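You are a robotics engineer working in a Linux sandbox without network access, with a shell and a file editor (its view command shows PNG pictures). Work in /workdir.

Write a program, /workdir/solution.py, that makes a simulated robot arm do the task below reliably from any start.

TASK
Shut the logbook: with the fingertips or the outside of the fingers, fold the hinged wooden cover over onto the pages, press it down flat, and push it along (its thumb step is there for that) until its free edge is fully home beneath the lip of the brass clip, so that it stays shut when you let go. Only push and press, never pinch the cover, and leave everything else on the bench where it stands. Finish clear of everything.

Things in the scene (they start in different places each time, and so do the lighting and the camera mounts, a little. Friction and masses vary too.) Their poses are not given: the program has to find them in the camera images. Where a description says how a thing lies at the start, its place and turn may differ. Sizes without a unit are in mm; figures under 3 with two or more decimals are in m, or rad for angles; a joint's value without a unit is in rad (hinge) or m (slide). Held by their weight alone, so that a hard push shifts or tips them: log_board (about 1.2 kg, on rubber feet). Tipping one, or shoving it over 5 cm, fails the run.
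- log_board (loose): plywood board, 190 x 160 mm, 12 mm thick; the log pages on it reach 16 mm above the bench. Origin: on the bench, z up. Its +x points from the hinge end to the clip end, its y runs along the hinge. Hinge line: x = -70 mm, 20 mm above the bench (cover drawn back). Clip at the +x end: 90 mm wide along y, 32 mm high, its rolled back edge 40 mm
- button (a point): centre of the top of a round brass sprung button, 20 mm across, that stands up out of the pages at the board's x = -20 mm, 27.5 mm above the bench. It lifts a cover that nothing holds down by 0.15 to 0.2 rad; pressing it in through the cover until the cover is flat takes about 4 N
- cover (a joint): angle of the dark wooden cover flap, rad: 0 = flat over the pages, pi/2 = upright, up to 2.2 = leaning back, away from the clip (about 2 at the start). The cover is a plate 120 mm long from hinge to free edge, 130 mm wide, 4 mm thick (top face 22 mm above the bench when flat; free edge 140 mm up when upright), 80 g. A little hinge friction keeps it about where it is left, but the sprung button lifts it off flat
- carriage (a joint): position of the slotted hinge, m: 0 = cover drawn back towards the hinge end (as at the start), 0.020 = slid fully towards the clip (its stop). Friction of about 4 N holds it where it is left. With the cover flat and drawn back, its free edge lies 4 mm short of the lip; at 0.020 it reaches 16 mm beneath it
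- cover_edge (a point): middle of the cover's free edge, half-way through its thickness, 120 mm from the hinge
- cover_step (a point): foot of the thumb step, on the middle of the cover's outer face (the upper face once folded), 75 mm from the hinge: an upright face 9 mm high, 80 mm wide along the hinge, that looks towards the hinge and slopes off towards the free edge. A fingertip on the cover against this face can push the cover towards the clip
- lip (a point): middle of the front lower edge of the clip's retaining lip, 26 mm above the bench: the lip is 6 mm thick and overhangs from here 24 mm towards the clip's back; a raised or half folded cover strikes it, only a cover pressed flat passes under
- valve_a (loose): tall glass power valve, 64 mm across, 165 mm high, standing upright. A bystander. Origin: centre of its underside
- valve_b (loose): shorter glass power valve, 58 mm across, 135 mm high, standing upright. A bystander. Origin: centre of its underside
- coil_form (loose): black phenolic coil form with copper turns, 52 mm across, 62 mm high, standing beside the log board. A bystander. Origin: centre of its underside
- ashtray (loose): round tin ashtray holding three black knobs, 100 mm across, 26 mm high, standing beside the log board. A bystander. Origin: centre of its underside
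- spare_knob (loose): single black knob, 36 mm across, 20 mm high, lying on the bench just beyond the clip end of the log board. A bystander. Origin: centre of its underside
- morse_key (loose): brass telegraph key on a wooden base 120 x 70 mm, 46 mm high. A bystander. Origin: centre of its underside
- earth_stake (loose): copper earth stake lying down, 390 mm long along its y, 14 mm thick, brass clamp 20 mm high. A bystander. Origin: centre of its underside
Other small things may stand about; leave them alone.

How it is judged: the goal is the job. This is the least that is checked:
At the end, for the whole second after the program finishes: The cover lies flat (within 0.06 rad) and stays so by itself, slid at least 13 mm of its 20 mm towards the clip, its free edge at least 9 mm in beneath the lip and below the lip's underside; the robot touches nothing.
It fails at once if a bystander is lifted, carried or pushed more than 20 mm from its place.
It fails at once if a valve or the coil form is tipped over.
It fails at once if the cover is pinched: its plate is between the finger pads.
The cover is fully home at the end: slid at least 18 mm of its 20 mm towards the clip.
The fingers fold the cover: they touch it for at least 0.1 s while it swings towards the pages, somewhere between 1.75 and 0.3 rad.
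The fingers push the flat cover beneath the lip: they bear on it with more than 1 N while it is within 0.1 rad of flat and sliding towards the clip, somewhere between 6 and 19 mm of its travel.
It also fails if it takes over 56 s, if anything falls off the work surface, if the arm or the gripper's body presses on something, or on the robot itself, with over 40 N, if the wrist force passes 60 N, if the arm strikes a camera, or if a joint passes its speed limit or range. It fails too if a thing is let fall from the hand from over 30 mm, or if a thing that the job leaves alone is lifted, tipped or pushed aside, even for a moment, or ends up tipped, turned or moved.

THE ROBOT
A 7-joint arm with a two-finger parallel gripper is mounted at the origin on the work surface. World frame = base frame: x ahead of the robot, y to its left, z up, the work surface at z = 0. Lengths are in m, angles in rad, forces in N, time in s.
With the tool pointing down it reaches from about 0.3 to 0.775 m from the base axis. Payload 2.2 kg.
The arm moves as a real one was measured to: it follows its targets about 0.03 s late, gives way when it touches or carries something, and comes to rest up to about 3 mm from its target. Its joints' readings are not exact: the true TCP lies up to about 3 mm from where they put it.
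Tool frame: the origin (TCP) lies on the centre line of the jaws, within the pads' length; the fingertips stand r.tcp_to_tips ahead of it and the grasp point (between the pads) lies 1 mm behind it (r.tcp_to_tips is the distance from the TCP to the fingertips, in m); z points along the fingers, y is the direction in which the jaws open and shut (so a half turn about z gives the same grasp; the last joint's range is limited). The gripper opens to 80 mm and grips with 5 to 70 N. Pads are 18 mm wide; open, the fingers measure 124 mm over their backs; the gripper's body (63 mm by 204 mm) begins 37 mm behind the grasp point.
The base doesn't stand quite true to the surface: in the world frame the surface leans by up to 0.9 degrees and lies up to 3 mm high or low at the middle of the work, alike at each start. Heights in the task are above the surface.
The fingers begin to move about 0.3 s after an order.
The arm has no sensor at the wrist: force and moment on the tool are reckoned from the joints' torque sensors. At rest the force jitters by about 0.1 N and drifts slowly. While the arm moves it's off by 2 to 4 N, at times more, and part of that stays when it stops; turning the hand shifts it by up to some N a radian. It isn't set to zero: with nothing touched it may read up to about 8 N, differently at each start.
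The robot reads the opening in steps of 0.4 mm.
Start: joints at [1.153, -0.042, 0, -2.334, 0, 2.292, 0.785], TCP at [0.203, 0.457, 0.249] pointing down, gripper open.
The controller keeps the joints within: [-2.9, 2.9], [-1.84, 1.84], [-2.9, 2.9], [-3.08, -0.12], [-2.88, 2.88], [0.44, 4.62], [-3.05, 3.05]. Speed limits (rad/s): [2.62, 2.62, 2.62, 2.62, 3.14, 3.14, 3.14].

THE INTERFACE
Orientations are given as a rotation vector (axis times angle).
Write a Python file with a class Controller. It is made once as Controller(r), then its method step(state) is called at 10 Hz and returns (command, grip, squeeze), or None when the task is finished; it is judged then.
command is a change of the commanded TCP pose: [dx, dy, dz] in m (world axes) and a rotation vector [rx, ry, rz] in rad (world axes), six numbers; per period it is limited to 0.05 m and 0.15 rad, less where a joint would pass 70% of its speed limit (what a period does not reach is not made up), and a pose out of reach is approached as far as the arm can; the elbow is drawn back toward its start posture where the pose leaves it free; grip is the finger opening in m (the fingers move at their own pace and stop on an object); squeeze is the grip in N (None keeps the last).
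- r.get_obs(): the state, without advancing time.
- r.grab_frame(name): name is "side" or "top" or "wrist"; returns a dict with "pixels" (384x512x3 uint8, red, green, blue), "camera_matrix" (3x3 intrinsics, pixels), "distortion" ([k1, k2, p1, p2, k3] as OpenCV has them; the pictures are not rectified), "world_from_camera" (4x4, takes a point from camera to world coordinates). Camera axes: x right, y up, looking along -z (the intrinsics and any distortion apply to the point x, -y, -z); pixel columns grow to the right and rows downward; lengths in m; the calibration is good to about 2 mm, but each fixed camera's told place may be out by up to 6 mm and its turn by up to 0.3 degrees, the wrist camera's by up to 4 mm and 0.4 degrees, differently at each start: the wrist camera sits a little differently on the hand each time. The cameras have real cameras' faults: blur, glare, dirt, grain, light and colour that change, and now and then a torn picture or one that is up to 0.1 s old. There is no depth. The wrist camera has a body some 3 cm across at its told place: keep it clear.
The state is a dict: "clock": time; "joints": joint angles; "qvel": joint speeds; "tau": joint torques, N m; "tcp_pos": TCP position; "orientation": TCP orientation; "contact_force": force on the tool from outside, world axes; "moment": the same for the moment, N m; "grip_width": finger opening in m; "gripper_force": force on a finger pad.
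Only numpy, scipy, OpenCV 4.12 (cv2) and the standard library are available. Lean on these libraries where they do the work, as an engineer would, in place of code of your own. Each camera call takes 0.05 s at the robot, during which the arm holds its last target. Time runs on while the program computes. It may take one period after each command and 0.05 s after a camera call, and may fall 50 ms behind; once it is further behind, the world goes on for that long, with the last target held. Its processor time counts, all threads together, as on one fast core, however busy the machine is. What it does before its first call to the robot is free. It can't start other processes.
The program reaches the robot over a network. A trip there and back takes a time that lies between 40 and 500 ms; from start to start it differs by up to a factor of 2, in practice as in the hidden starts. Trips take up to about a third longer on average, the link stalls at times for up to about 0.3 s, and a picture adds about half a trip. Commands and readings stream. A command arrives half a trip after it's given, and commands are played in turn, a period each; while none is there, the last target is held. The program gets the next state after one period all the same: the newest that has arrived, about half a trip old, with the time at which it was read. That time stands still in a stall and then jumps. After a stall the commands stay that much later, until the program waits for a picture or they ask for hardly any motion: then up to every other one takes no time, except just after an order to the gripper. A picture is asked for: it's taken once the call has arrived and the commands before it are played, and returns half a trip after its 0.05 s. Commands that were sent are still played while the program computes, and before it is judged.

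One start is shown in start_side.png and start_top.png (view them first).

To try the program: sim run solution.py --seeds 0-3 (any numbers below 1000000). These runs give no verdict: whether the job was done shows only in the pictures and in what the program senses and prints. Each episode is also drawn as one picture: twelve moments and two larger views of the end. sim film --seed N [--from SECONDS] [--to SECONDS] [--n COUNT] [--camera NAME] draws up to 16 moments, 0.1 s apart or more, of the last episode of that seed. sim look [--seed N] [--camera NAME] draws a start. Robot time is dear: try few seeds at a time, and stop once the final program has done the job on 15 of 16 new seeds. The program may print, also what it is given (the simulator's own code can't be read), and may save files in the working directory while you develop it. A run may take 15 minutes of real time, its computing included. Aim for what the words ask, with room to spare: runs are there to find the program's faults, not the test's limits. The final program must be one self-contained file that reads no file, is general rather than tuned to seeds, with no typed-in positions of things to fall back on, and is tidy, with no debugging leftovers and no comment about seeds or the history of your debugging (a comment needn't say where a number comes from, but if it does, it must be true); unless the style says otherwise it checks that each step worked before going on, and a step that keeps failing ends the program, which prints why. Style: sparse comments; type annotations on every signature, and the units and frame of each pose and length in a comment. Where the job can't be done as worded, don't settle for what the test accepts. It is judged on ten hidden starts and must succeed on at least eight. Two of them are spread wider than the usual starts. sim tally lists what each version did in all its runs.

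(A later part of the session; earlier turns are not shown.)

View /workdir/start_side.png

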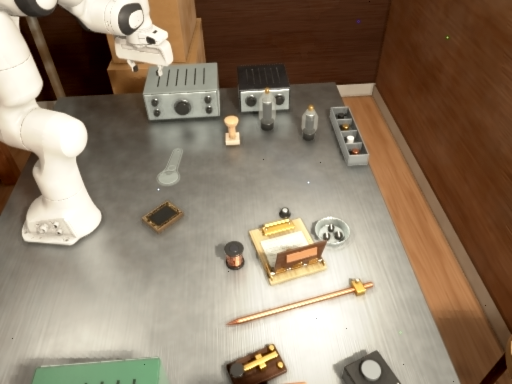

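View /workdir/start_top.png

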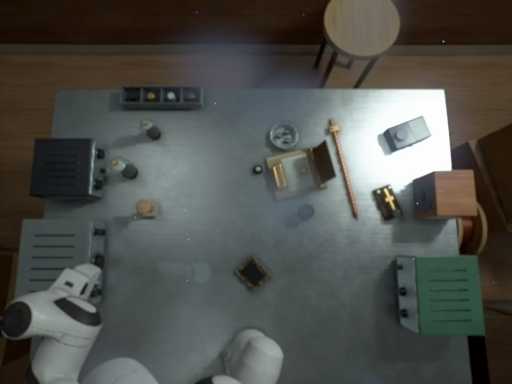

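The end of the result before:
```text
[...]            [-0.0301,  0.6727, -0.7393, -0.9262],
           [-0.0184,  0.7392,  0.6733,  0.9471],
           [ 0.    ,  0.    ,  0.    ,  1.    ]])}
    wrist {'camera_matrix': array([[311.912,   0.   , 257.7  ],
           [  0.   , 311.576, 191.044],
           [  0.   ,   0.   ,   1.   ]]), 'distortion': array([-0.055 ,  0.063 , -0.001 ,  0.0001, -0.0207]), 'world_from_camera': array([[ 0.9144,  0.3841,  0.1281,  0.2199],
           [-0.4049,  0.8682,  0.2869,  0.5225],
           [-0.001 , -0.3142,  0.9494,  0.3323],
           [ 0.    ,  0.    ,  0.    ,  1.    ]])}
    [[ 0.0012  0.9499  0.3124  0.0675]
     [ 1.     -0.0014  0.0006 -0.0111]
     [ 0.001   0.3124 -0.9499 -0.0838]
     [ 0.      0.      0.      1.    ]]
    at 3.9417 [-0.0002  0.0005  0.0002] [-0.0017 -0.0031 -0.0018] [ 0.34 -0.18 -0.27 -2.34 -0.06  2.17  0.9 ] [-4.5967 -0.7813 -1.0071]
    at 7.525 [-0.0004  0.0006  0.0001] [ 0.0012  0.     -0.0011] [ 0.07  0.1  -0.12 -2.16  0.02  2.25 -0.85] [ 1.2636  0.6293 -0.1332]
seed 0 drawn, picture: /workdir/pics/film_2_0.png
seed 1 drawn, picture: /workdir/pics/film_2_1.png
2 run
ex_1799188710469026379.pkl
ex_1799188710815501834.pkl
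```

```bash
cd /workdir; python3 -c "
import cv2,numpy as np,pickle,glob
rows=[]
for f in sorted(glob.glob('data/ex*')):
  L=pickle.load(open(f,'rb'))
  rows.append(np.hstack([cv2.resize(L[i][1]['pixels'][...,::-1],None,fx=2,fy=2,interpolation=cv2.INTER_CUBIC) for i in (3,4)]))
cv2.imwrite('/tmp/a.png',np.vstack(rows))
"
```

View /tmp/a.png

View /workdir/pics/film_2_0.png

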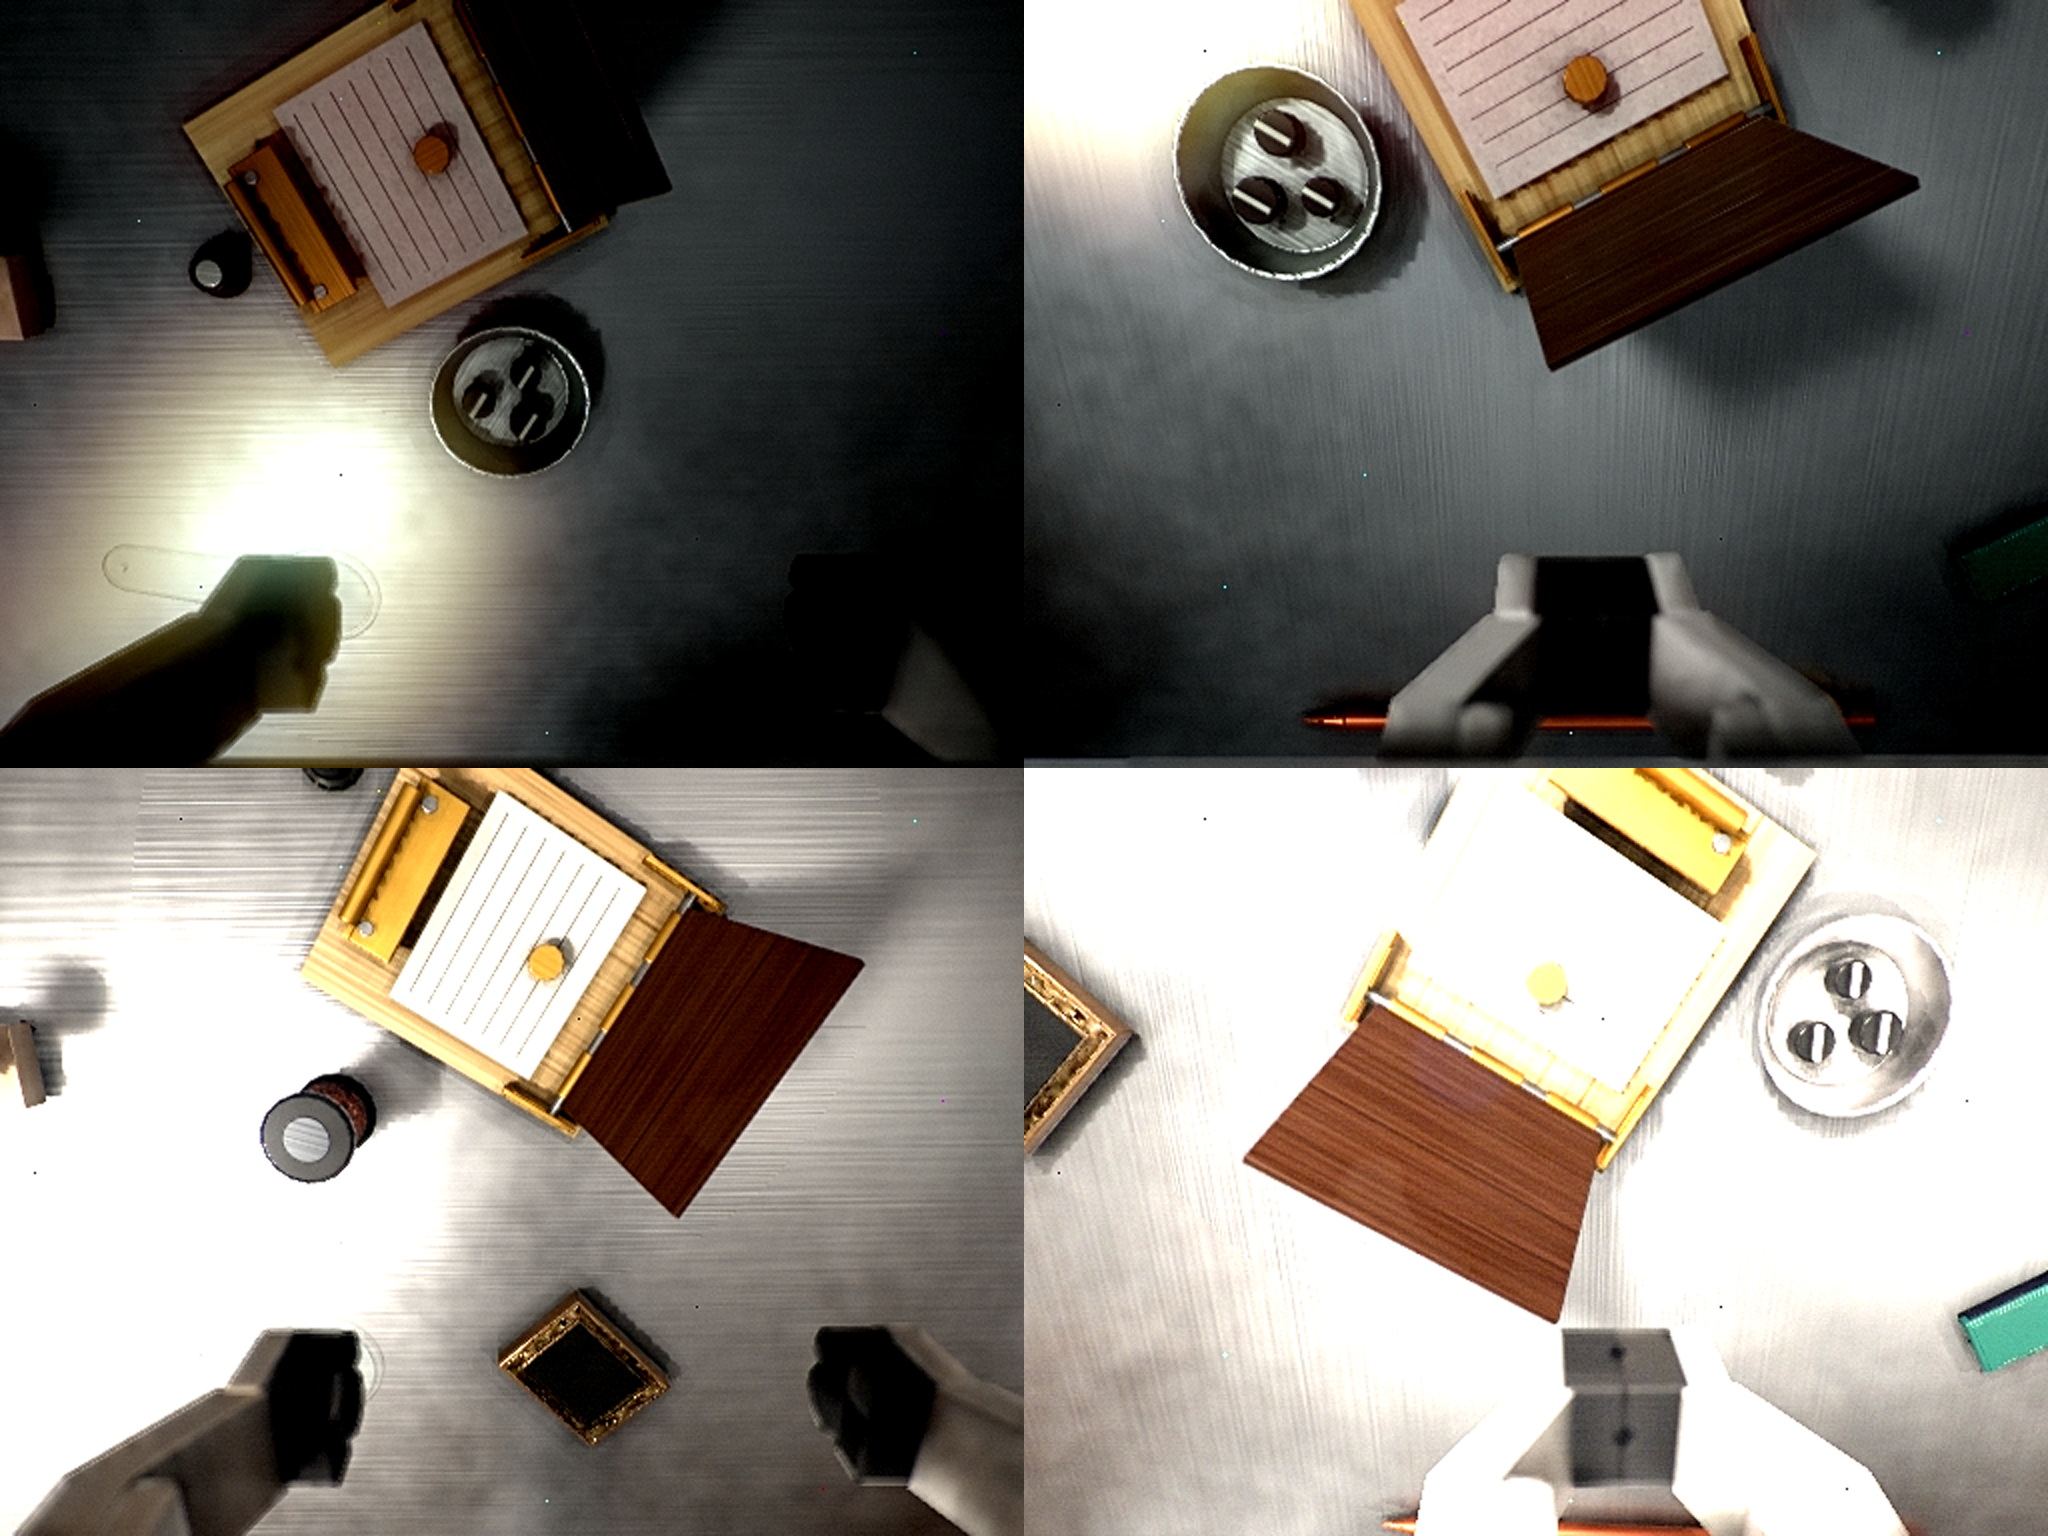

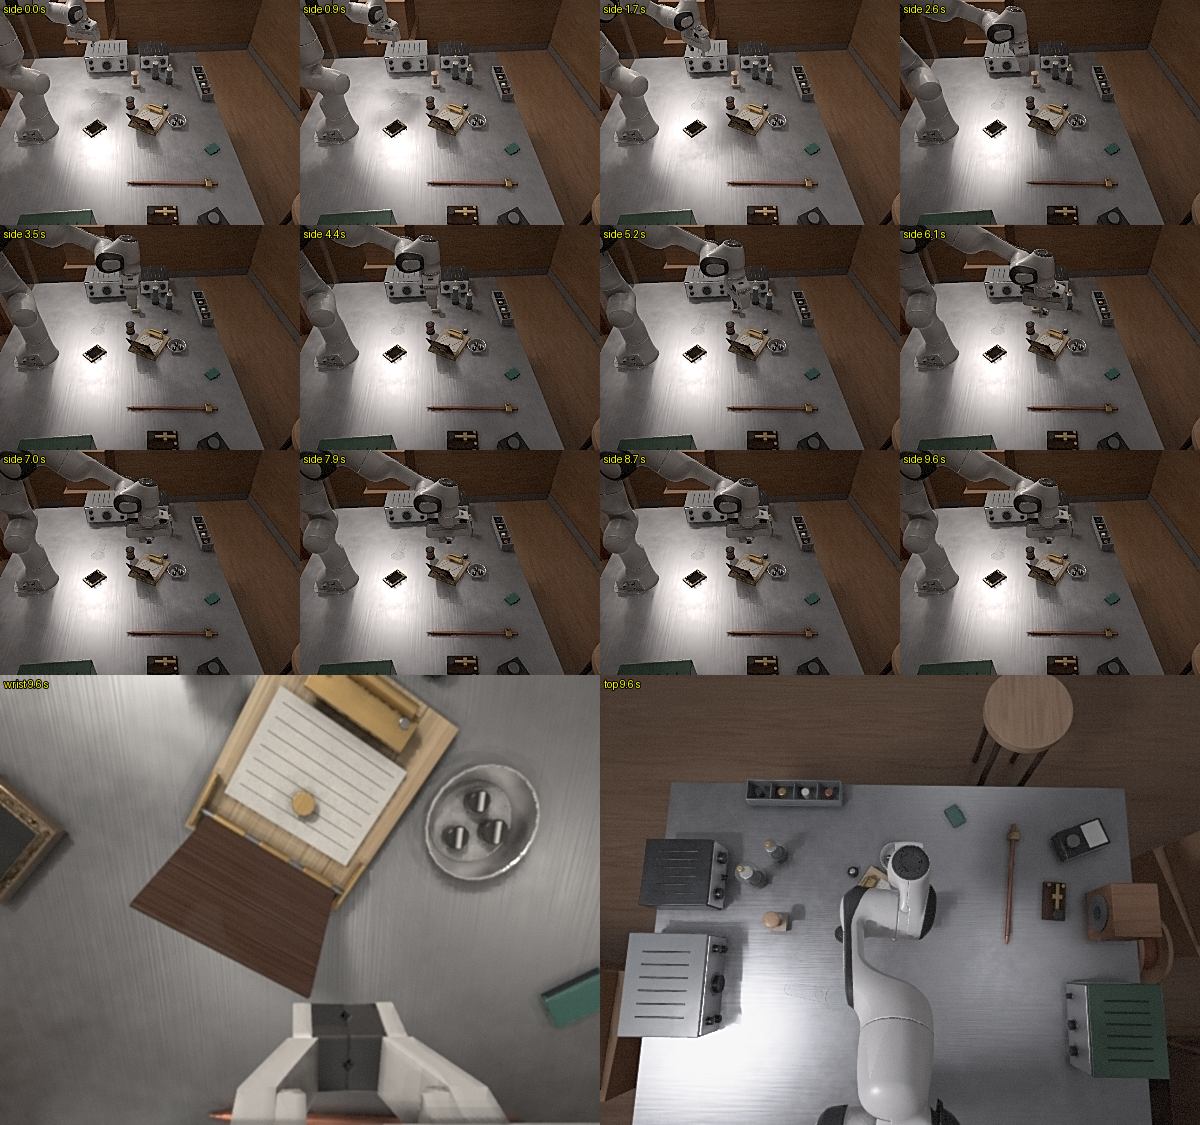

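```bash
cd /workdir; cat > meas.py <<'E'
import cv2,numpy as np,pickle,glob
from scipy.optimize import least_squares
from scipy.spatial.transform import Rotation as R
L=pickle.load(open(sorted(glob.glob('data/ex*'))[1],'rb'))
f=L[3][1]
def proj(f,P):
    T=np.linalg.inv(f['world_from_camera']); c=(P@T[:3,:3].T+T[:3,3])*[1,-1,-1]
    return cv2.projectPoints(c,np.zeros(3),np.zeros(3),f['camera_matrix'],f['distortion'])[0][:,0]
def W(p,P): return R.from_euler('z',p[3]).apply(P)+p[:3]
uv=np.array([[302,972-768],[577,1136-768],[547,963-768],[389,963-768],[474,808-768],[864,963-768],[679,1218-768]])/2-.25
def M(a): return np.array([[95,80,12],[-95,80,12],[-20,0,27.5],[54,45,32],[54,-45,32],[-70+120*np.cos(a),-65,20+120*np.sin(a)],[-70+120*np.cos(a),65,20+120*np.sin(a)]])/1e3
s=least_squares(lambda p:(proj(f,W(p,M(p[4])))-uv).ravel(),[.55,0,0,1,2],loss='cauchy');print(s.x,s.fun.round(1))
out=[]
for z in (.016,.032):
  X,Y=np.meshgrid(np.arange(-110,110,.25),np.arange(100,-100,-.25))
  m=proj(f,W(s.x,np.c_[X.ravel()/1e3,Y.ravel()/1e3,np.full(X.size,z)])).reshape(*X.shape,2).astype('f4')
  im=cv2.remap(f['pixels'][...,::-1].copy(),m,None,cv2.INTER_CUBIC)
  for k in range(-100,101,10):
    cv2.line(im,((k+110)*4,390),((k+110)*4,410),(255,0,0));cv2.putText(im,str(k),((k+110)*4-10,385),0,.35,(255,0,0))
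    cv2.line(im,(490,(100-k)*4),(510,(100-k)*4),(255,0,0));cv2.putText(im,str(k),(512,(100-k)*4),0,.35,(255,0,0))
  out.append(im)
b=cv2.resize(L[1][1]['pixels'][150:250,180:400,::-1],None,fx=8,fy=8,interpolation=cv2.INTER_CUBIC)
cv2.imwrite('/tmp/a.png',np.vstack([np.hstack(out),b]))
E
python3 meas.py
```

View /tmp/a.png

```text
[ 0.55038272  0.04124652 -0.00274995  1.0298574   2.05106604] [ 2.   3.4  1.5  1.3 -0.1 -0.7  0.   0.1 -1.7 -0.7  0.1  0.6 -0.4 -0.4]
```

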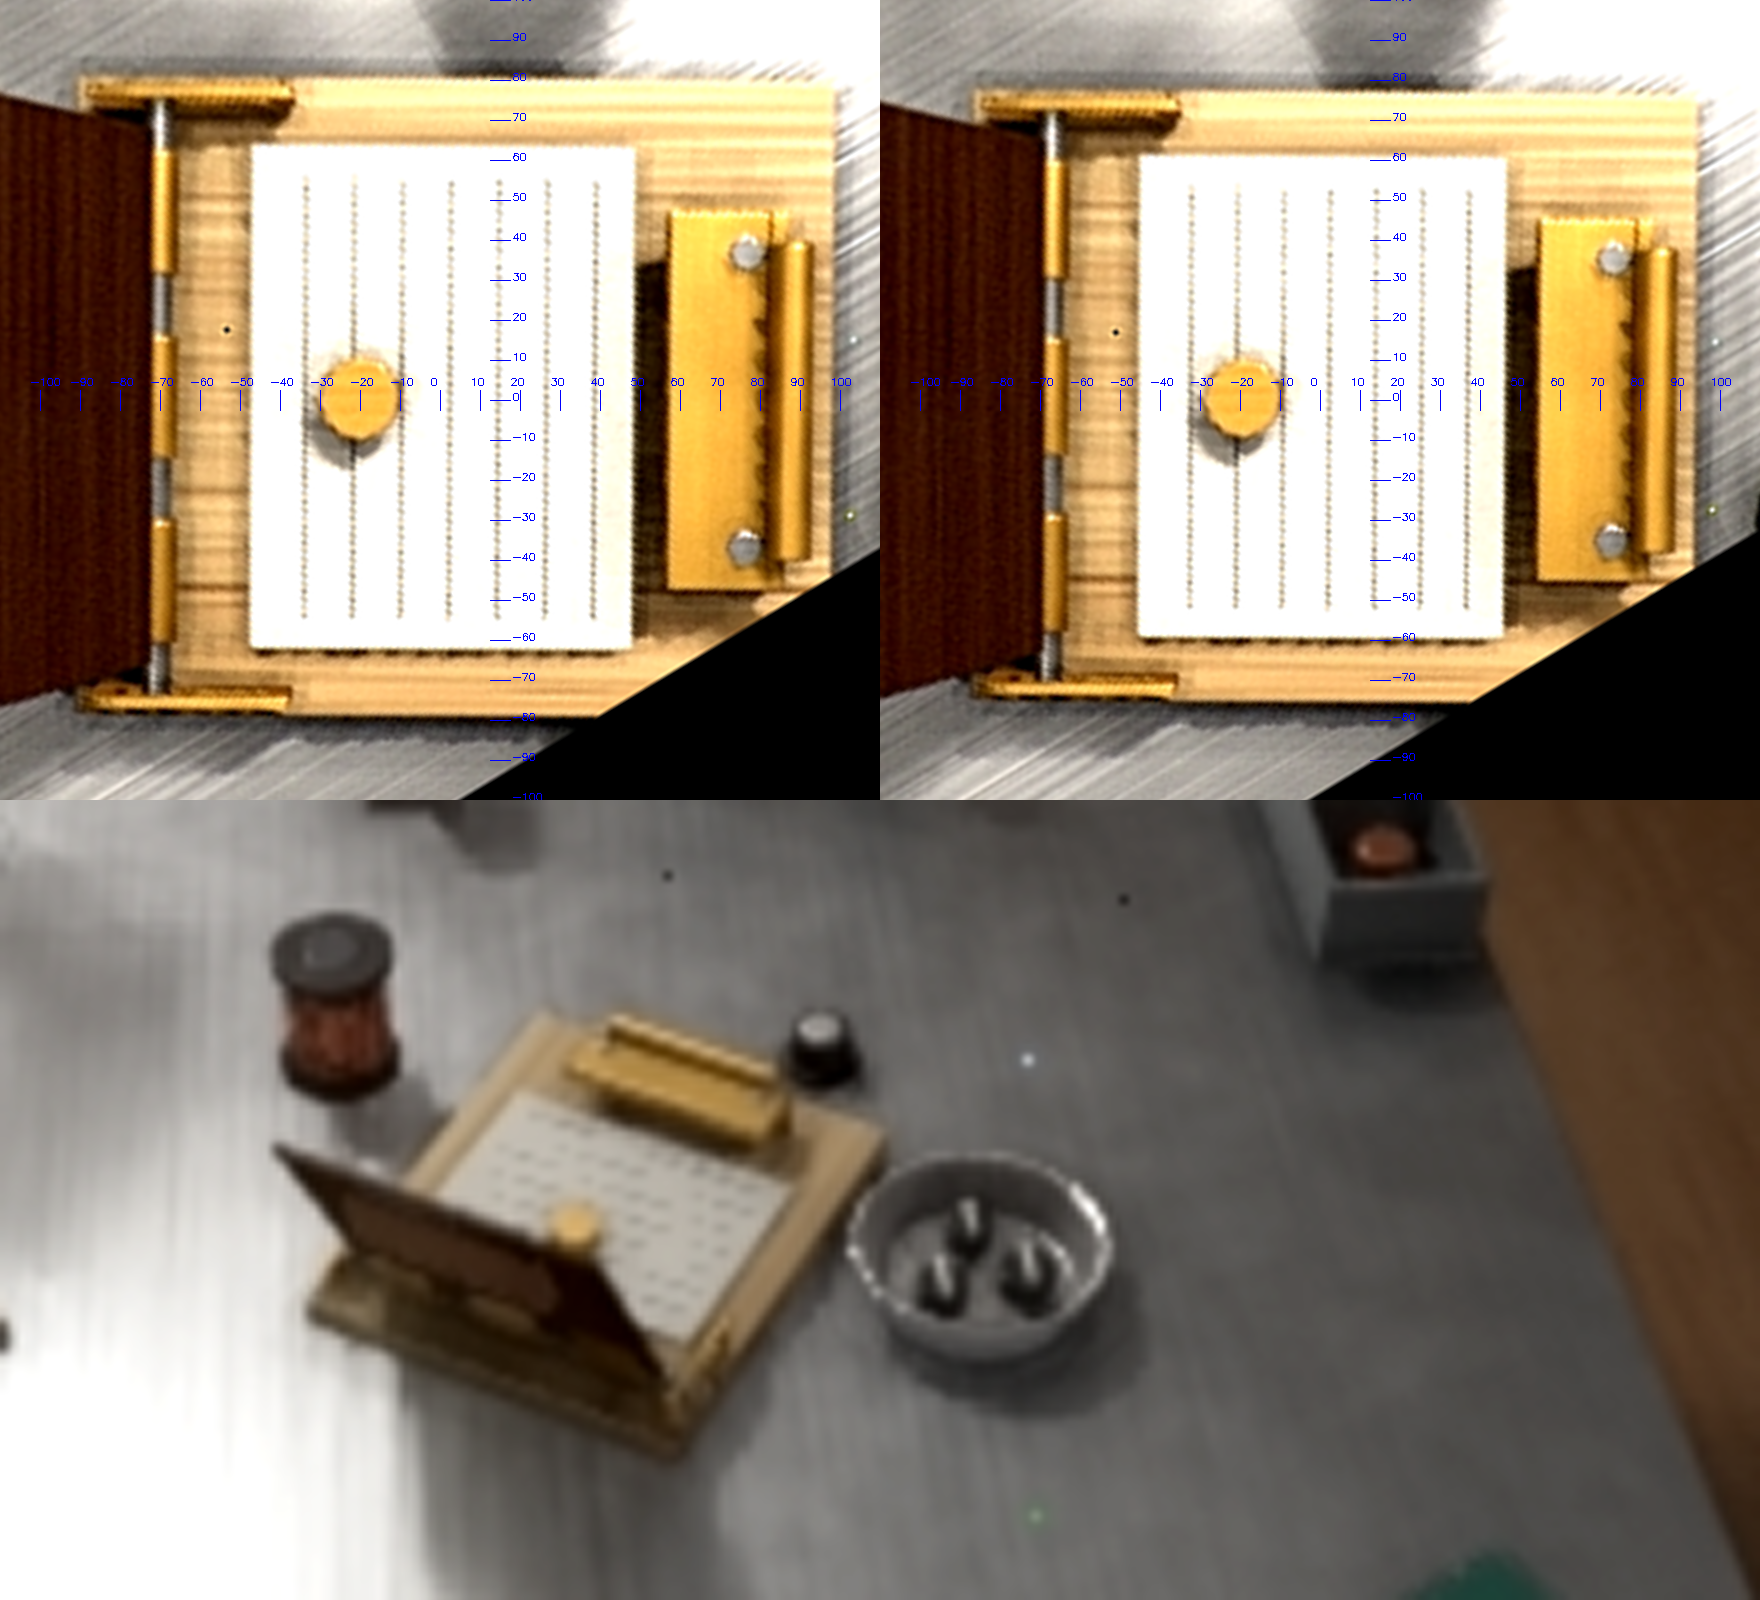

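```bash
cd /workdir; cat > vision.py <<'E'
"""Shut the logbook: fold the cover with the closed fingers, press it flat, push it under the clip.

Lengths are in m, angles in rad, forces in N, times in s. "World" is the robot's base frame.
"Board" has its origin on the bench, x from the hinge to the clip, y along the hinge and z up.
"""
from collections.abc import Generator, Sequence
from typing import Any, NamedTuple

import cv2
import numpy as np
from scipy.ndimage import map_coordinates
from scipy.optimize import least_squares
from scipy.spatial.transform import Rotation

Array = np.ndarray
Action = tuple[Array, float, float]
Steps = Generator[Action, None, Any]

# The logbook: m, board frame.
BOARD = (-0.090, 0.100, 0.080, 0.012)  # least x, greatest x, half width, top z
PAGES = (-0.047, 0.048, 0.062, 0.016)
CLIP = (0.054, 0.080, 0.045, 0.032)
BUTTON_X, BUTTON_Z, BUTTON_RADIUS = -0.020, 0.0275, 0.010
HINGE_X, HINGE_Z = -0.070, 0.020
TRAVEL = 0.020
# The cover: m, from the hinge line along the plate and out of its mid-plane.
COVER_LENGTH, COVER_HALF_WIDTH, COVER_FACE = 0.120, 0.065, 0.002
STEP_AT, STEP_HALF_WIDTH, STEP_TOP = 0.075, 0.040, 0.011
OPEN_ANGLE, MAX_ANGLE = 2.0, 2.2

# Search for the board: m, world frame.
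REACH_X, REACH_Y = (0.15, 0.95), (-0.60, 0.60)
CELL = 0.004
EDGE_SPACING = 0.005


class Book(NamedTuple):
    x: float  # board origin: m, world frame
    y: float
    z: float
    yaw: float  # rad about world z
    angle: float = OPEN_ANGLE  # cover: rad, 0 = flat
    slide: float = 0.0  # carriage: m along board x

    def to_world(self, points: Array) -> Array:
        """Points in m, from the board frame to the world frame."""
        return Rotation.from_euler("z", self.yaw).apply(points) + self[:3]

    def to_board(self, points: Array) -> Array:
        """Points in m, from the world frame to the board frame."""
        return Rotation.from_euler("z", -self.yaw).apply(np.asarray(points) - self[:3])

    def on_cover(self, along: float, across: float, out: float) -> Array:
        """A point in m, from the cover's frame to the board frame."""
        c, s = np.cos(self.angle), np.sin(self.angle)
        return np.array([HINGE_X + self.slide + along * c - out * s, across, HINGE_Z + along * s + out * c])


class View:
    """One calibrated picture."""

    def __init__(self, frame: dict[str, Any], on_wrist: bool) -> None:
        self.matrix, self.distortion = frame["camera_matrix"], frame["distortion"]
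        pose = np.asarray(frame["world_from_camera"])
        self.eye = pose[:3, 3]  # m, world frame
        self.axes = pose[:3, :3] * [1, -1, -1]
        rgb = cv2.GaussianBlur(frame["pixels"].astype(np.float32), (0, 0), 1.0)
        red, green, blue = cv2.split(np.sqrt((rgb + 4) / 259))
        self.colour = cv2.merge([(red + green + blue) / 3, 1.2 * (red - blue), 1.2 * (red - green)])
        self.du = cv2.Sobel(self.colour, -1, 1, 0, scale=1 / 8)
        self.dv = cv2.Sobel(self.colour, -1, 0, 1, scale=1 / 8)
        self.valid = np.zeros(red.shape, np.float32)
        self.valid[6:-10, 6:-6] = 1
        if on_wrist:
            fingers = np.array([(228, 262), (342, 262), (348, 295), (440, 384), (160, 384), (222, 295)])  # pixels
            cv2.fillPoly(self.valid, [fingers], 0)

    def project(self, points: Array) -> Array:
        """Pixels of points given in m, world frame."""
        local = (points - self.eye) @ self.axes
        local[:, 2] = np.maximum(local[:, 2], np.hypot(local[:, 0], local[:, 1]) / 1.3)  # lens model's range
        return cv2.projectPoints(local, np.zeros(3), np.zeros(3), self.matrix, self.distortion)[0][:, 0]


def sample(image: Array, pixels: Array) -> Array:
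    return cv2.remap(image, pixels.astype(np.float32), None, cv2.INTER_LINEAR)


def outline(box: tuple[float, float, float, float]) -> list[Array]:
    """Corners of a box's top: m, board frame."""
    x0, x1, y, z = box
    return [np.array(p) for p in ((x1, y, z), (x0, y, z), (x0, -y, z), (x1, -y, z), (x1, y, z))]


def model_edges(book: Book, eye: Array) -> tuple[Array, Array]:
    """Edge segments (n, 2, 3) seen from the eye, both in m, board frame, and which are the cover's."""
    turn = np.linspace(0, 2 * np.pi, 11)
    button = [np.array([BUTTON_X + BUTTON_RADIUS * np.cos(a), BUTTON_RADIUS * np.sin(a), BUTTON_Z]) for a in turn]
    fixed = [outline(BOARD), outline(PAGES), outline(CLIP)[:4], button]
    outward = book.on_cover(0, 0, 1) - book.on_cover(0, 0, 0)
    face = COVER_FACE * np.sign((eye - book.on_cover(0, 0, 0)) @ outward)
    w = COVER_HALF_WIDTH
    plate = [book.on_cover(a, y, face) for a, y in ((0.01, w), (COVER_LENGTH, w), (COVER_LENGTH, -w), (0.01, -w))]
    moving = [plate]
    segments = [pair for chain in fixed + moving for pair in zip(chain, chain[1:])]
    return np.array(segments), np.arange(len(segments)) >= sum(len(chain) - 1 for chain in fixed)


class EdgeSamples:
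    """Points along the model's edges that a view can see."""

    def __init__(self, view: View, book: Book) -> None:
        self.view = view
        self.eye = book.to_board(view.eye)  # m, board frame
        segments, of_cover = model_edges(book, self.eye)
        counts = np.ceil(np.linalg.norm(segments[:, 1] - segments[:, 0], axis=1) / EDGE_SPACING).astype(int)
        self.index = np.repeat(np.arange(len(counts)), counts)
        self.share = np.concatenate([(np.arange(n) + 0.5) / n for n in counts])[:, None]
        points = self.points(book)
        pixels = view.project(book.to_world(points))
        tangent = view.project(book.to_world(points + 0.01 * np.diff(segments, axis=1)[self.index, 0])) - pixels
        seen = sample(view.valid, pixels[None])[0] > 0.99
        seen &= of_cover[self.index] | ~self.behind_cover(book, points)
        self.index, self.share, self.pixels = self.index[seen], self.share[seen], pixels[seen]
        self.of_cover = of_cover[self.index]
        self.normals = (tangent[:, ::-1] * [1, -1] / (np.linalg.norm(tangent, axis=1, keepdims=True) + 1e-12))[seen]

    def points(self, book: Book) -> Array:
        """m, board frame."""
        segments = model_edges(book, self.eye)[0][self.index]
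        return segments[:, 0] * (1 - self.share) + segments[:, 1] * self.share

    def behind_cover(self, book: Book, points: Array) -> Array:
        """Which points (m, board frame) the cover hides."""
        hinge, to_cover = book.on_cover(0, 0, 0), Rotation.from_euler("y", book.angle)
        local, eye = to_cover.apply(points - hinge), to_cover.apply(self.eye - hinge)
        hit = local + (eye - local) * (local[:, 2:] / (local[:, 2:] - eye[2] + 1e-12))
        beyond = local[:, 2] * np.sign(eye[2]) < 0.009
        return beyond & (hit[:, 0] > -0.004) & (hit[:, 0] < COVER_LENGTH + 0.002) & (abs(hit[:, 1]) < COVER_HALF_WIDTH + 0.003)

    def strength(self, offsets: Array) -> Array:
        """Colour gradient across each edge less that along it, at offsets in pixels along the normal."""
        at = self.pixels[:, None] + offsets[:, None] * self.normals[:, None]
        du, dv = sample(self.view.du, at), sample(self.view.dv, at)
        nu, nv = self.normals.T[:, :, None, None]
        return np.linalg.norm(du * nu + dv * nv, axis=2) - np.linalg.norm(dv * nu - du * nv, axis=2)

    def match(self, reach: float) -> tuple[Array, Array]:
        """Offset in pixels to the likeliest edge within reach, and its weight."""
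        offsets = np.arange(-reach, reach + 0.01, 0.25)
        strength = np.maximum(self.strength(offsets), 0)
        peak = offsets[np.argmax(np.sqrt(strength) * np.exp(-((offsets / reach) ** 2)), axis=1)]
        near = strength * (abs(offsets - peak[:, None]) <= 1.5)
        top = near.max(axis=1)
        return near**4 @ offsets / ((near**4).sum(axis=1) + 1e-20), top**2 / (top**2 + 0.012**2)


def refine(views: Sequence[View], book: Book, free: Sequence[str], reaches: Sequence[float]) -> Book:
    """Fit the free fields of the book to the edges found within each reach (pixels) in turn."""
    for reach in reaches:
        sets = [edges for view in views if len((edges := EdgeSamples(view, book)).index)]
        if not sets:
            break
        matches = [edges.match(reach) for edges in sets]

        def misfit(values: Array) -> Array:
            trial = book._replace(**dict(zip(free, values)))
            errors = []
            for edges, (offset, weight) in zip(sets, matches):
                shift = edges.view.project(trial.to_world(edges.points(trial))) - edges.pixels
                errors.append(weight * ((shift * edges.normals).sum(axis=1) - offset))
            return np.concatenate(errors + [3 * (values - start)])

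        start = np.array([getattr(book, name) for name in free])
        fit = least_squares(misfit, start, loss="cauchy", f_scale=reach / 4, x_scale="jac", max_nfev=6)
        book = book._replace(**dict(zip(free, fit.x)))
    return book


def support(view: View, book: Book, cover_only: bool = False) -> float:
    """Share of the model's edges that the picture bears out."""
    edges = EdgeSamples(view, book)
    chosen = edges.of_cover | (not cover_only)
    if not chosen.any():
        return 0.0
    offset, weight = edges.match(4)
    return float((weight * np.exp(-((offset / 1.5) ** 2)))[chosen].sum() / max(chosen.sum(), 40 if cover_only else 120))


def bench_scores(view: View, yaws: Array) -> Array:
    """How much like the board each (yaw, y, x) cell of the bench looks."""
    x, y = np.meshgrid(np.arange(*REACH_X, CELL), np.arange(*REACH_Y, CELL))  # m, world frame
    pixels = view.project(np.column_stack([x.ravel(), y.ravel(), np.full(x.size, PAGES[3])])).reshape(*x.shape, 2)
    plan = sample(view.colour, pixels)
    valid = cv2.erode(sample(view.valid, pixels), np.ones((3, 3)))
    gx, gy = cv2.Sobel(plan, -1, 1, 0, scale=1 / 8), cv2.Sobel(plan, -1, 0, 1, scale=1 / 8)
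    energy = (gx**2 + gy**2).sum(axis=2) + 0.015**2
    warmth = np.tanh((plan[..., 1] - np.median(plan[..., 1][valid > 0])) / 0.08)
    features = cv2.merge([(gx**2 - gy**2).sum(axis=2) / energy, 2 * (gx * gy).sum(axis=2) / energy, np.maximum(warmth, 0)])
    features *= valid[..., None]

    half = 36  # cells
    features = cv2.copyMakeBorder(features, half, half, half, half, cv2.BORDER_CONSTANT)
    dx, dy = np.meshgrid(*[np.arange(-half, half + 1) * CELL] * 2)
    scores = []
    for yaw in yaws:
        u, v = dx * np.cos(yaw) + dy * np.sin(yaw), dy * np.cos(yaw) - dx * np.sin(yaw)  # m, board frame
        lines, outside = np.zeros_like(u), []
        for x0, x1, width, _ in (BOARD, PAGES):
            past_end, past_side = np.maximum(x0 - u, u - x1), abs(v) - width
            outside.append(np.maximum(past_end, past_side))
            lines += np.exp(-((outside[-1] / CELL) ** 2)) * np.sign(past_end - past_side) * (u > HINGE_X)
        lines /= abs(lines).sum()
        wood, bench = (outside[0] < 0) & (outside[1] > 0), (abs(outside[0] - 0.012) < 0.008) & (u > HINGE_X)
        template = np.dstack([lines * np.cos(2 * yaw), lines * np.sin(2 * yaw), 0.5 * (wood / wood.sum() - bench / bench.sum())])
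        scores.append(cv2.matchTemplate(features, template.astype(np.float32), cv2.TM_CCORR))
    return np.array(scores)


def fit_cover_angle(views: Sequence[View], book: Book, angles: Array) -> Book:
    return max((book._replace(angle=a) for a in angles), key=lambda b: sum(support(v, b, True) for v in views))


def find_book(views: Sequence[View]) -> tuple[Book, float]:
    """Search the whole bench for the open logbook; return it and its support."""
    yaws = np.radians(np.arange(0, 360, 6))
    scores = sum(bench_scores(view, yaws) for view in views)
    turn, row, column = np.unravel_index(np.argmax(scores), scores.shape)
    found = []
    for yaw in (yaws[turn], yaws[turn] + np.pi):
        book = Book(REACH_X[0] + column * CELL, REACH_Y[0] + row * CELL, 0.0, yaw)
        book = refine(views, book, ("x", "y", "yaw"), (6, 4))
        book = fit_cover_angle(views, book, np.arange(1.7, MAX_ANGLE + 0.01, 0.04))
        book = refine(views, book, ("x", "y", "z", "yaw", "angle"), (5, 3, 3))
        found.append((book, float(np.mean([support(view, book) for view in views]))))
    return max(found, key=lambda pair: pair[1])
E
cat > tv.py <<'E'
import pickle,glob,time,sys
from vision import *
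def draw(f,v,b,k=2):
    im=cv2.resize(f['pixels'][...,::-1],None,fx=k,fy=k,interpolation=cv2.INTER_CUBIC)
    for p in EdgeSamples(v,b).pixels: cv2.circle(im,tuple(np.round((p+.5)*k-.5).astype(int).tolist()),1 if k>1 else 0,(0,255,0),-1)
    return im
if __name__=='__main__':
  cv2.setNumThreads(1);rows=[]
  for fn in sorted(glob.glob('data/ex*')):
    L=pickle.load(open(fn,'rb'));row=[]
    for idx in ((0,1),(3,),(4,)):
        t=time.process_time();vs=[View(L[i][1],L[i][0]=='wrist') for i in idx]
        b,s=find_book(vs);print(np.round(b,4),round(s,2),round(time.process_time()-t,2))
        row.append(draw(L[idx[-1]][1],vs[-1],b,1.3))
    rows.append(np.hstack(row))
  cv2.imwrite('/tmp/a.png',np.vstack(rows))
E
OMP_NUM_THREADS=1 python3 tv.py
```

View /tmp/a.png

```text
[ 0.5506  0.104  -0.0091  2.0518  1.8832  0.    ] 0.67 1.13
[ 5.5180e-01  1.0420e-01 -5.0000e-04  2.0525e+00  1.8889e+00  0.0000e+00] 0.82 0.54
[ 5.6610e-01  6.7800e-02 -4.0000e-04  5.2015e+00  1.7642e+00  0.0000e+00] 0.48 0.55
[ 5.4960e-01  3.5600e-02 -1.7000e-03  1.0248e+00  2.0206e+00  0.0000e+00] 0.66 1.1
[ 5.4970e-01  4.1500e-02 -2.0000e-04  1.0315e+00  2.0482e+00  0.0000e+00] 0.85 0.56
[ 5.5110e-01  3.8600e-02 -1.0000e-04  1.0320e+00  2.0366e+00  0.0000e+00] 0.71 0.53
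```

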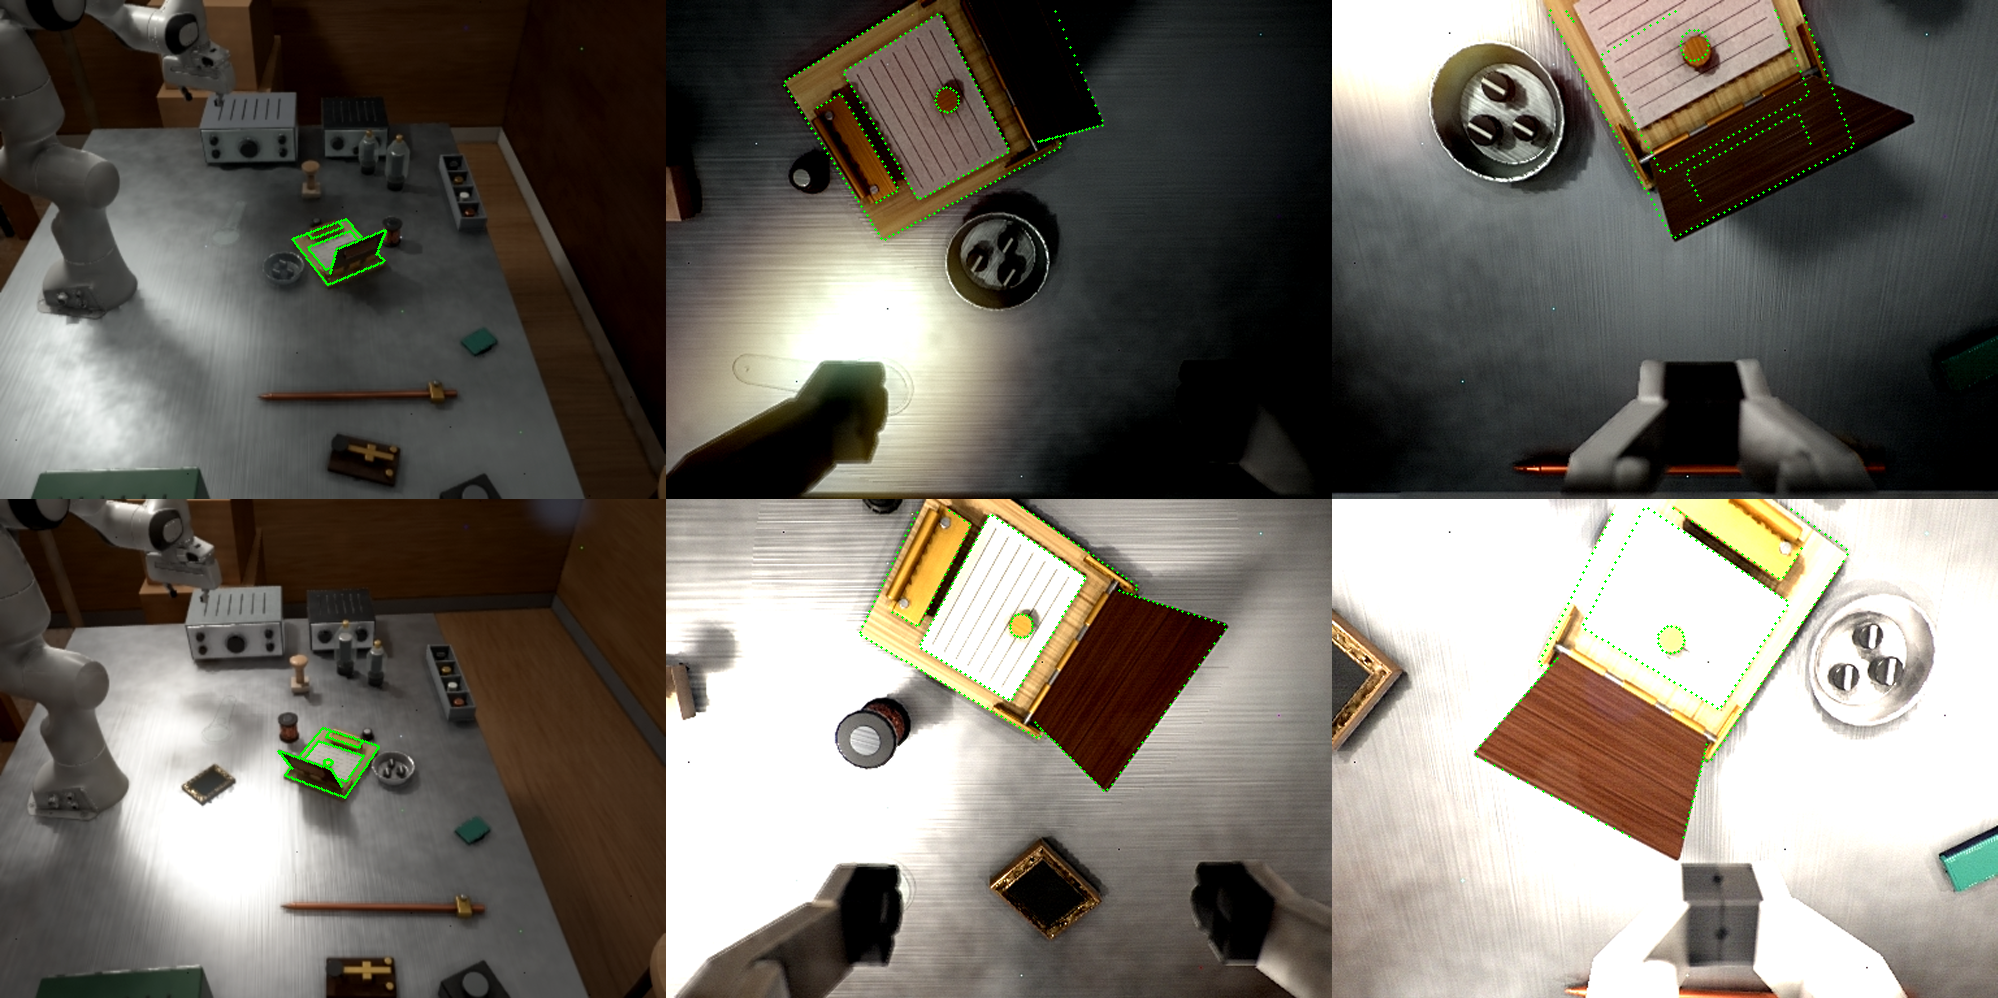

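```bash
cd /workdir; cat > probe_tail.py <<'E'

import pickle,time
class Controller:
    def __init__(s,r):
        cv2.setNumThreads(1)
        s.r=r; s.g=s.run(); s.log=[]; s.tr=[];s.p=np.zeros(3)
    def step(s,st):
        s.st=st; s.tr.append((st,s.p.copy()))
        return next(s.g,None)
    def snap(s,n):
        f=s.r.grab_frame(n); s.log.append((n,f,s.r.get_obs())); return View(f,n=='wrist')
    def go(s,p,dr=np.zeros(3)):
        d=p-s.p; s.p=p
        yield np.r_[d,dr],0.,30
    def wait(s,n):
        for _ in range(n): yield from s.go(s.p)
    def move(s,p,T,Rt=None):
        Rt=s.R if Rt is None else Rt
        n=int(T*10); p=s.b.to_world(np.array(p))+[0,0,.008]; dp=p-s.p; dr=(Rt*s.R.inv()).as_rotvec()
        u=np.linspace(0,1,n+1); u=np.diff(3*u*u-2*u**3)
        for k in u: yield from s.go(s.p+dp*k,dr*k)
        s.R=Rt
    def rep(s,t): print(t,round(s.st['clock'],1),(s.b.to_board(s.p)*1e3-[0,0,8]).round(1),(s.b.to_board(s.st['tcp_pos'])*1e3-[0,0,8]).round(1),Rotation.from_euler('z',-s.b.yaw).apply(s.st['contact_force']).round(1))
    def run(s):
        np.set_printoptions(precision=4,suppress=True)
        s.p=np.array(s.st['tcp_pos']); s.R=Rotation.from_rotvec(s.st['orientation'])
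        s.b,q=find_book([s.snap('top'),s.snap('side')]);print(np.array(s.b),q)
        down=lambda y:Rotation.from_euler('xz',[np.pi,y])
        yield from s.move([0.0,0,0.23],2.5,down(s.b.yaw)); yield from s.wait(4)
        s.b,q=find_book([s.snap('wrist')]);print(np.array(s.b),q)
        def tip(a):
            b=s.b._replace(angle=a)
            return (b.on_cover(.12,0,.002)-[0,0,.016] if a>np.pi/2 else b.on_cover(.104,0,.002))-[.009,0,0]
        p=tip(s.b.angle)-[.02,0,0]
        yield from s.move([p[0],0,0.18],1.3,down(s.b.yaw))
        yield from s.move(p,.8); yield from s.move(tip(s.b.angle),.5)
        for a in np.linspace(s.b.angle,.3,35):
            yield from s.go(s.b.to_world(tip(a))+[0,0,.008])
        yield from s.wait(3);s.rep('fold')
        yield from s.move([.015,0,.08],.6)
        yield from s.move([-.01,0,.16],1);yield from s.wait(4);s.snap('wrist')
        yield from s.move([-.014,0,.05],1.2);yield from s.wait(4);s.snap('wrist');yield from s.wait(2);s.rep('h')
        for z in (38,34,30,27,24,22,20,18,16,14,12):
            yield from s.move([-.014,0,z/1e3],.3);yield from s.wait(6);s.rep('z')
            if z==38:f0=s.st['contact_force']
            if s.st['contact_force'][2]-f0[2]>9:break
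        s.snap('wrist')
        for x in range(-11,30,3):
            yield from s.move([x/1e3,0,z/1e3],.3);yield from s.wait(6);s.rep('x')
            if np.linalg.norm((s.st['contact_force']-f0)[:2])>16:break
        s.snap('wrist')
        yield from s.move([x/1e3-.004,0,.05],1);yield from s.wait(4);s.snap('wrist');s.rep('up')
        yield from s.move([-.01,0,.16],1);yield from s.wait(4);s.snap('wrist')
        yield from s.move([-.06,0,.16],1);yield from s.wait(4);s.snap('wrist')
        pickle.dump((s.log,s.tr,tuple(s.b)),open(f'data/pr_{s.b.x:.3f}_{s.b.y:.3f}.pkl','wb'))
E
cat vision.py probe_tail.py > probe.py; sim run probe.py --seeds 2-3
```

```text
seed 2: ran (43.81 s, 1.93 s of it while the program computed)
  peaks (forces smoothed over 0.04 s; joint_speed as a share of its limit): {'wrist_N': 18.8, 'joint_speed': 0.22}
  printed:
    [ 0.5554  0.0381 -0.002   1.1091  1.9108  0.    ] 0.6182457109525709
    [ 0.5506  0.0386 -0.0022  1.1049  1.9853  0.    ] 0.8485056563384171
    fold 11.9 [19.8  0.  52.6] [20.1  0.4 51.6] [-0.7 -0.8 -0.8]
    h 16.2 [-14.  -0.  50.] [-13.5   0.   49.9] [-0.1  0.5 -0.2]
    z 17.1 [-14.  -0.  38.] [-13.3  -0.2  37.8] [-1.2 -0.1 -2.4]
    z 18.0 [-14.  -0.  34.] [-13.3   0.3  35.2] [-0.7 -0.5 -0.8]
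    z 18.9 [-14.  -0.  30.] [-12.7   0.3  31.1] [ 0.3  0.3 -0.3]
    z 19.8 [-14.  -0.  27.] [-12.5   0.3  28.4] [ 0.8  0.7 -0.4]
    z 20.7 [-14.  -0.  24.] [-12.3   0.4  25.4] [ 0.7  0.8 -0.8]
    z 21.6 [-14.  -0.  22.] [-12.2   0.4  23.7] [1.2 0.7 0. ]
    z 22.5 [-14.  -0.  20.] [-12.2   0.4  22.5] [0.3 1.3 3.1]
    z 23.4 [-14.  -0.  18.] [-12.2   0.4  22.3] [0.4 1.6 5.9]
    z 24.3 [-14.  -0.  16.] [-12.2   0.4  21.9] [-0.1  2.5 10.3]
    x 25.5 [-11.   0.  16.] [-12.    0.3  21.8] [-4.3  3.4 11.7]
    x 26.4 [-8.  0. 16.] [-9.8  0.2 21.8] [-5.5  2.8 11.8]
    x 27.3 [-5. -0. 16.] [-6.7  0.2 21.7] [-6.   3.1 12.3]
    x 28.2 [-2.  0. 16.] [-3.6  0.2 21.7] [-5.8  2.9 11.9]
    x 29.1 [ 1.  0. 16.] [-0.6  0.2 21.7] [-5.8  2.2 12.1]
    x 30.0 [ 4. -0. 16.] [ 2.4  0.2 21.7] [-6.   3.  11.9]
    x 30.9 [ 7.  0. 16.] [ 5.4  0.2 21.6] [-6.6  2.9 11.4]
    x 31.8 [10.  0. 16.] [ 8.2  0.2 21.6] [-6.5  2.6 11.1]
    x 32.7 [13. -0. 16.] [ 8.4  0.1 21.6] [-10.    3.3  11.6]
    x 33.6 [16.  0. 16.] [10.5 -0.5 21.5] [-12.    3.2  11.9]
    x 34.5 [19.  0. 16.] [13.6 -1.  21.5] [-11.4   1.3  11. ]
    x 35.4 [22. -0. 16.] [16.5 -1.4 21.5] [-12.    1.1  10.9]
    x 36.3 [25.  0. 16.] [19.5 -1.7 21.5] [-11.6   0.1  10.3]
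    x 37.2 [28. -0. 16.] [22.5 -1.9 21.5] [-11.1  -0.4  10.2]
    up 38.9 [24. -0. 50.] [25.1 -0.4 49.9] [ 0.2  0.4 -2.1]
seed 3: ran (43.7 s, 1.96 s of it while the program computed)
  peaks (forces smoothed over 0.04 s; joint_speed as a share of its limit): {'wrist_N': 15.4, 'joint_speed': 0.36}
  printed:
    [ 0.5755 -0.0162 -0.0003  1.6361  1.7666  0.    ] 0.6298406479060012
    [ 0.574  -0.0072 -0.0006  1.6501  1.8059  0.    ] 0.8196735048113418
    fold 11.9 [19.8  0.  52.6] [20.4  0.4 51.7] [ 0.1  0.5 -0.6]
    h 16.2 [-14.   0.  50.] [-13.6  -0.7  50. ] [-0.3 -1.7  0.3]
    z 17.1 [-14.   0.  38.] [-13.5  -0.7  37.8] [ 0.5  0.9 -0.2]
    z 18.0 [-14.   0.  34.] [-13.2   0.1  34.8] [0.9 0.3 1.4]
    z 18.9 [-14.   0.  30.] [-13.3   0.1  30.8] [ 0.4 -1.   0.5]
    z 19.8 [-14.   0.  27.] [-12.9   0.1  28.1] [ 0.6 -0.1  2. ]
    z 20.7 [-14.   0.  24.] [-12.6   0.1  25.1] [1.2 1.3 2.1]
    z 21.6 [-14.   0.  22.] [-12.5   0.2  23.4] [1.4 1.4 2.8]
    z 22.5 [-14.   0.  20.] [-12.4   0.2  21.4] [1.4 1.1 2.7]
    z 23.4 [-14.   0.  18.] [-12.3   0.2  20.7] [1.9 1.5 6.3]
    z 24.3 [-14.   0.  16.] [-12.3   0.2  20.4] [2.2 2.4 9.4]
    x 25.5 [-11.  -0.  16.] [-12.1   0.1  20.4] [-1.   2.4  9.1]
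    x 26.4 [-8.  0. 16.] [-11.7   0.   20.3] [-4.4  2.6  8.6]
    x 27.3 [-5.  0. 16.] [-8.3 -0.1 20.2] [-5.1  3.7  9.8]
    x 28.2 [-2. -0. 16.] [-5.3 -0.2 20.1] [-5.8  4.3 10.5]
    x 29.1 [ 1.  0. 16.] [-2.3 -0.2 20. ] [-5.4  4.1 10.9]
    x 30.0 [ 4.  0. 16.] [ 0.7 -0.2 20. ] [-4.9  3.2 11. ]
    x 30.9 [ 7. -0. 16.] [ 3.7 -0.2 20. ] [-5.   3.2 10.5]
    x 31.8 [10.  0. 16.] [ 6.7 -0.3 20. ] [-4.8  3.9 10.4]
    x 32.7 [13.  0. 16.] [ 8.3 -0.3 20. ] [-6.5  3.8 10. ]
    x 33.6 [16. -0. 16.] [ 8.5 -0.3 20. ] [-10.    3.8   9.6]
    x 34.5 [19. -0. 16.] [14.3 -1.3 20.2] [-6.4  0.3  6.8]
    x 35.4 [22.  0. 16.] [16.9 -1.4 20.1] [-7.2  0.3  6.4]
    x 36.3 [25. -0. 16.] [19.2 -1.5 20.1] [-8.6 -0.2  6.9]
    x 37.2 [28. -0. 16.] [22.2 -1.7 20.1] [-8.8 -0.1  7.2]
    up 38.8 [24. -0. 50.] [24.6 -0.8 49.8] [-0.6 -0.8 -0.6]
seed 2 drawn, picture: /workdir/pics/film_4_2.png
seed 3 drawn, picture: /workdir/pics/film_4_3.png
2 run
```

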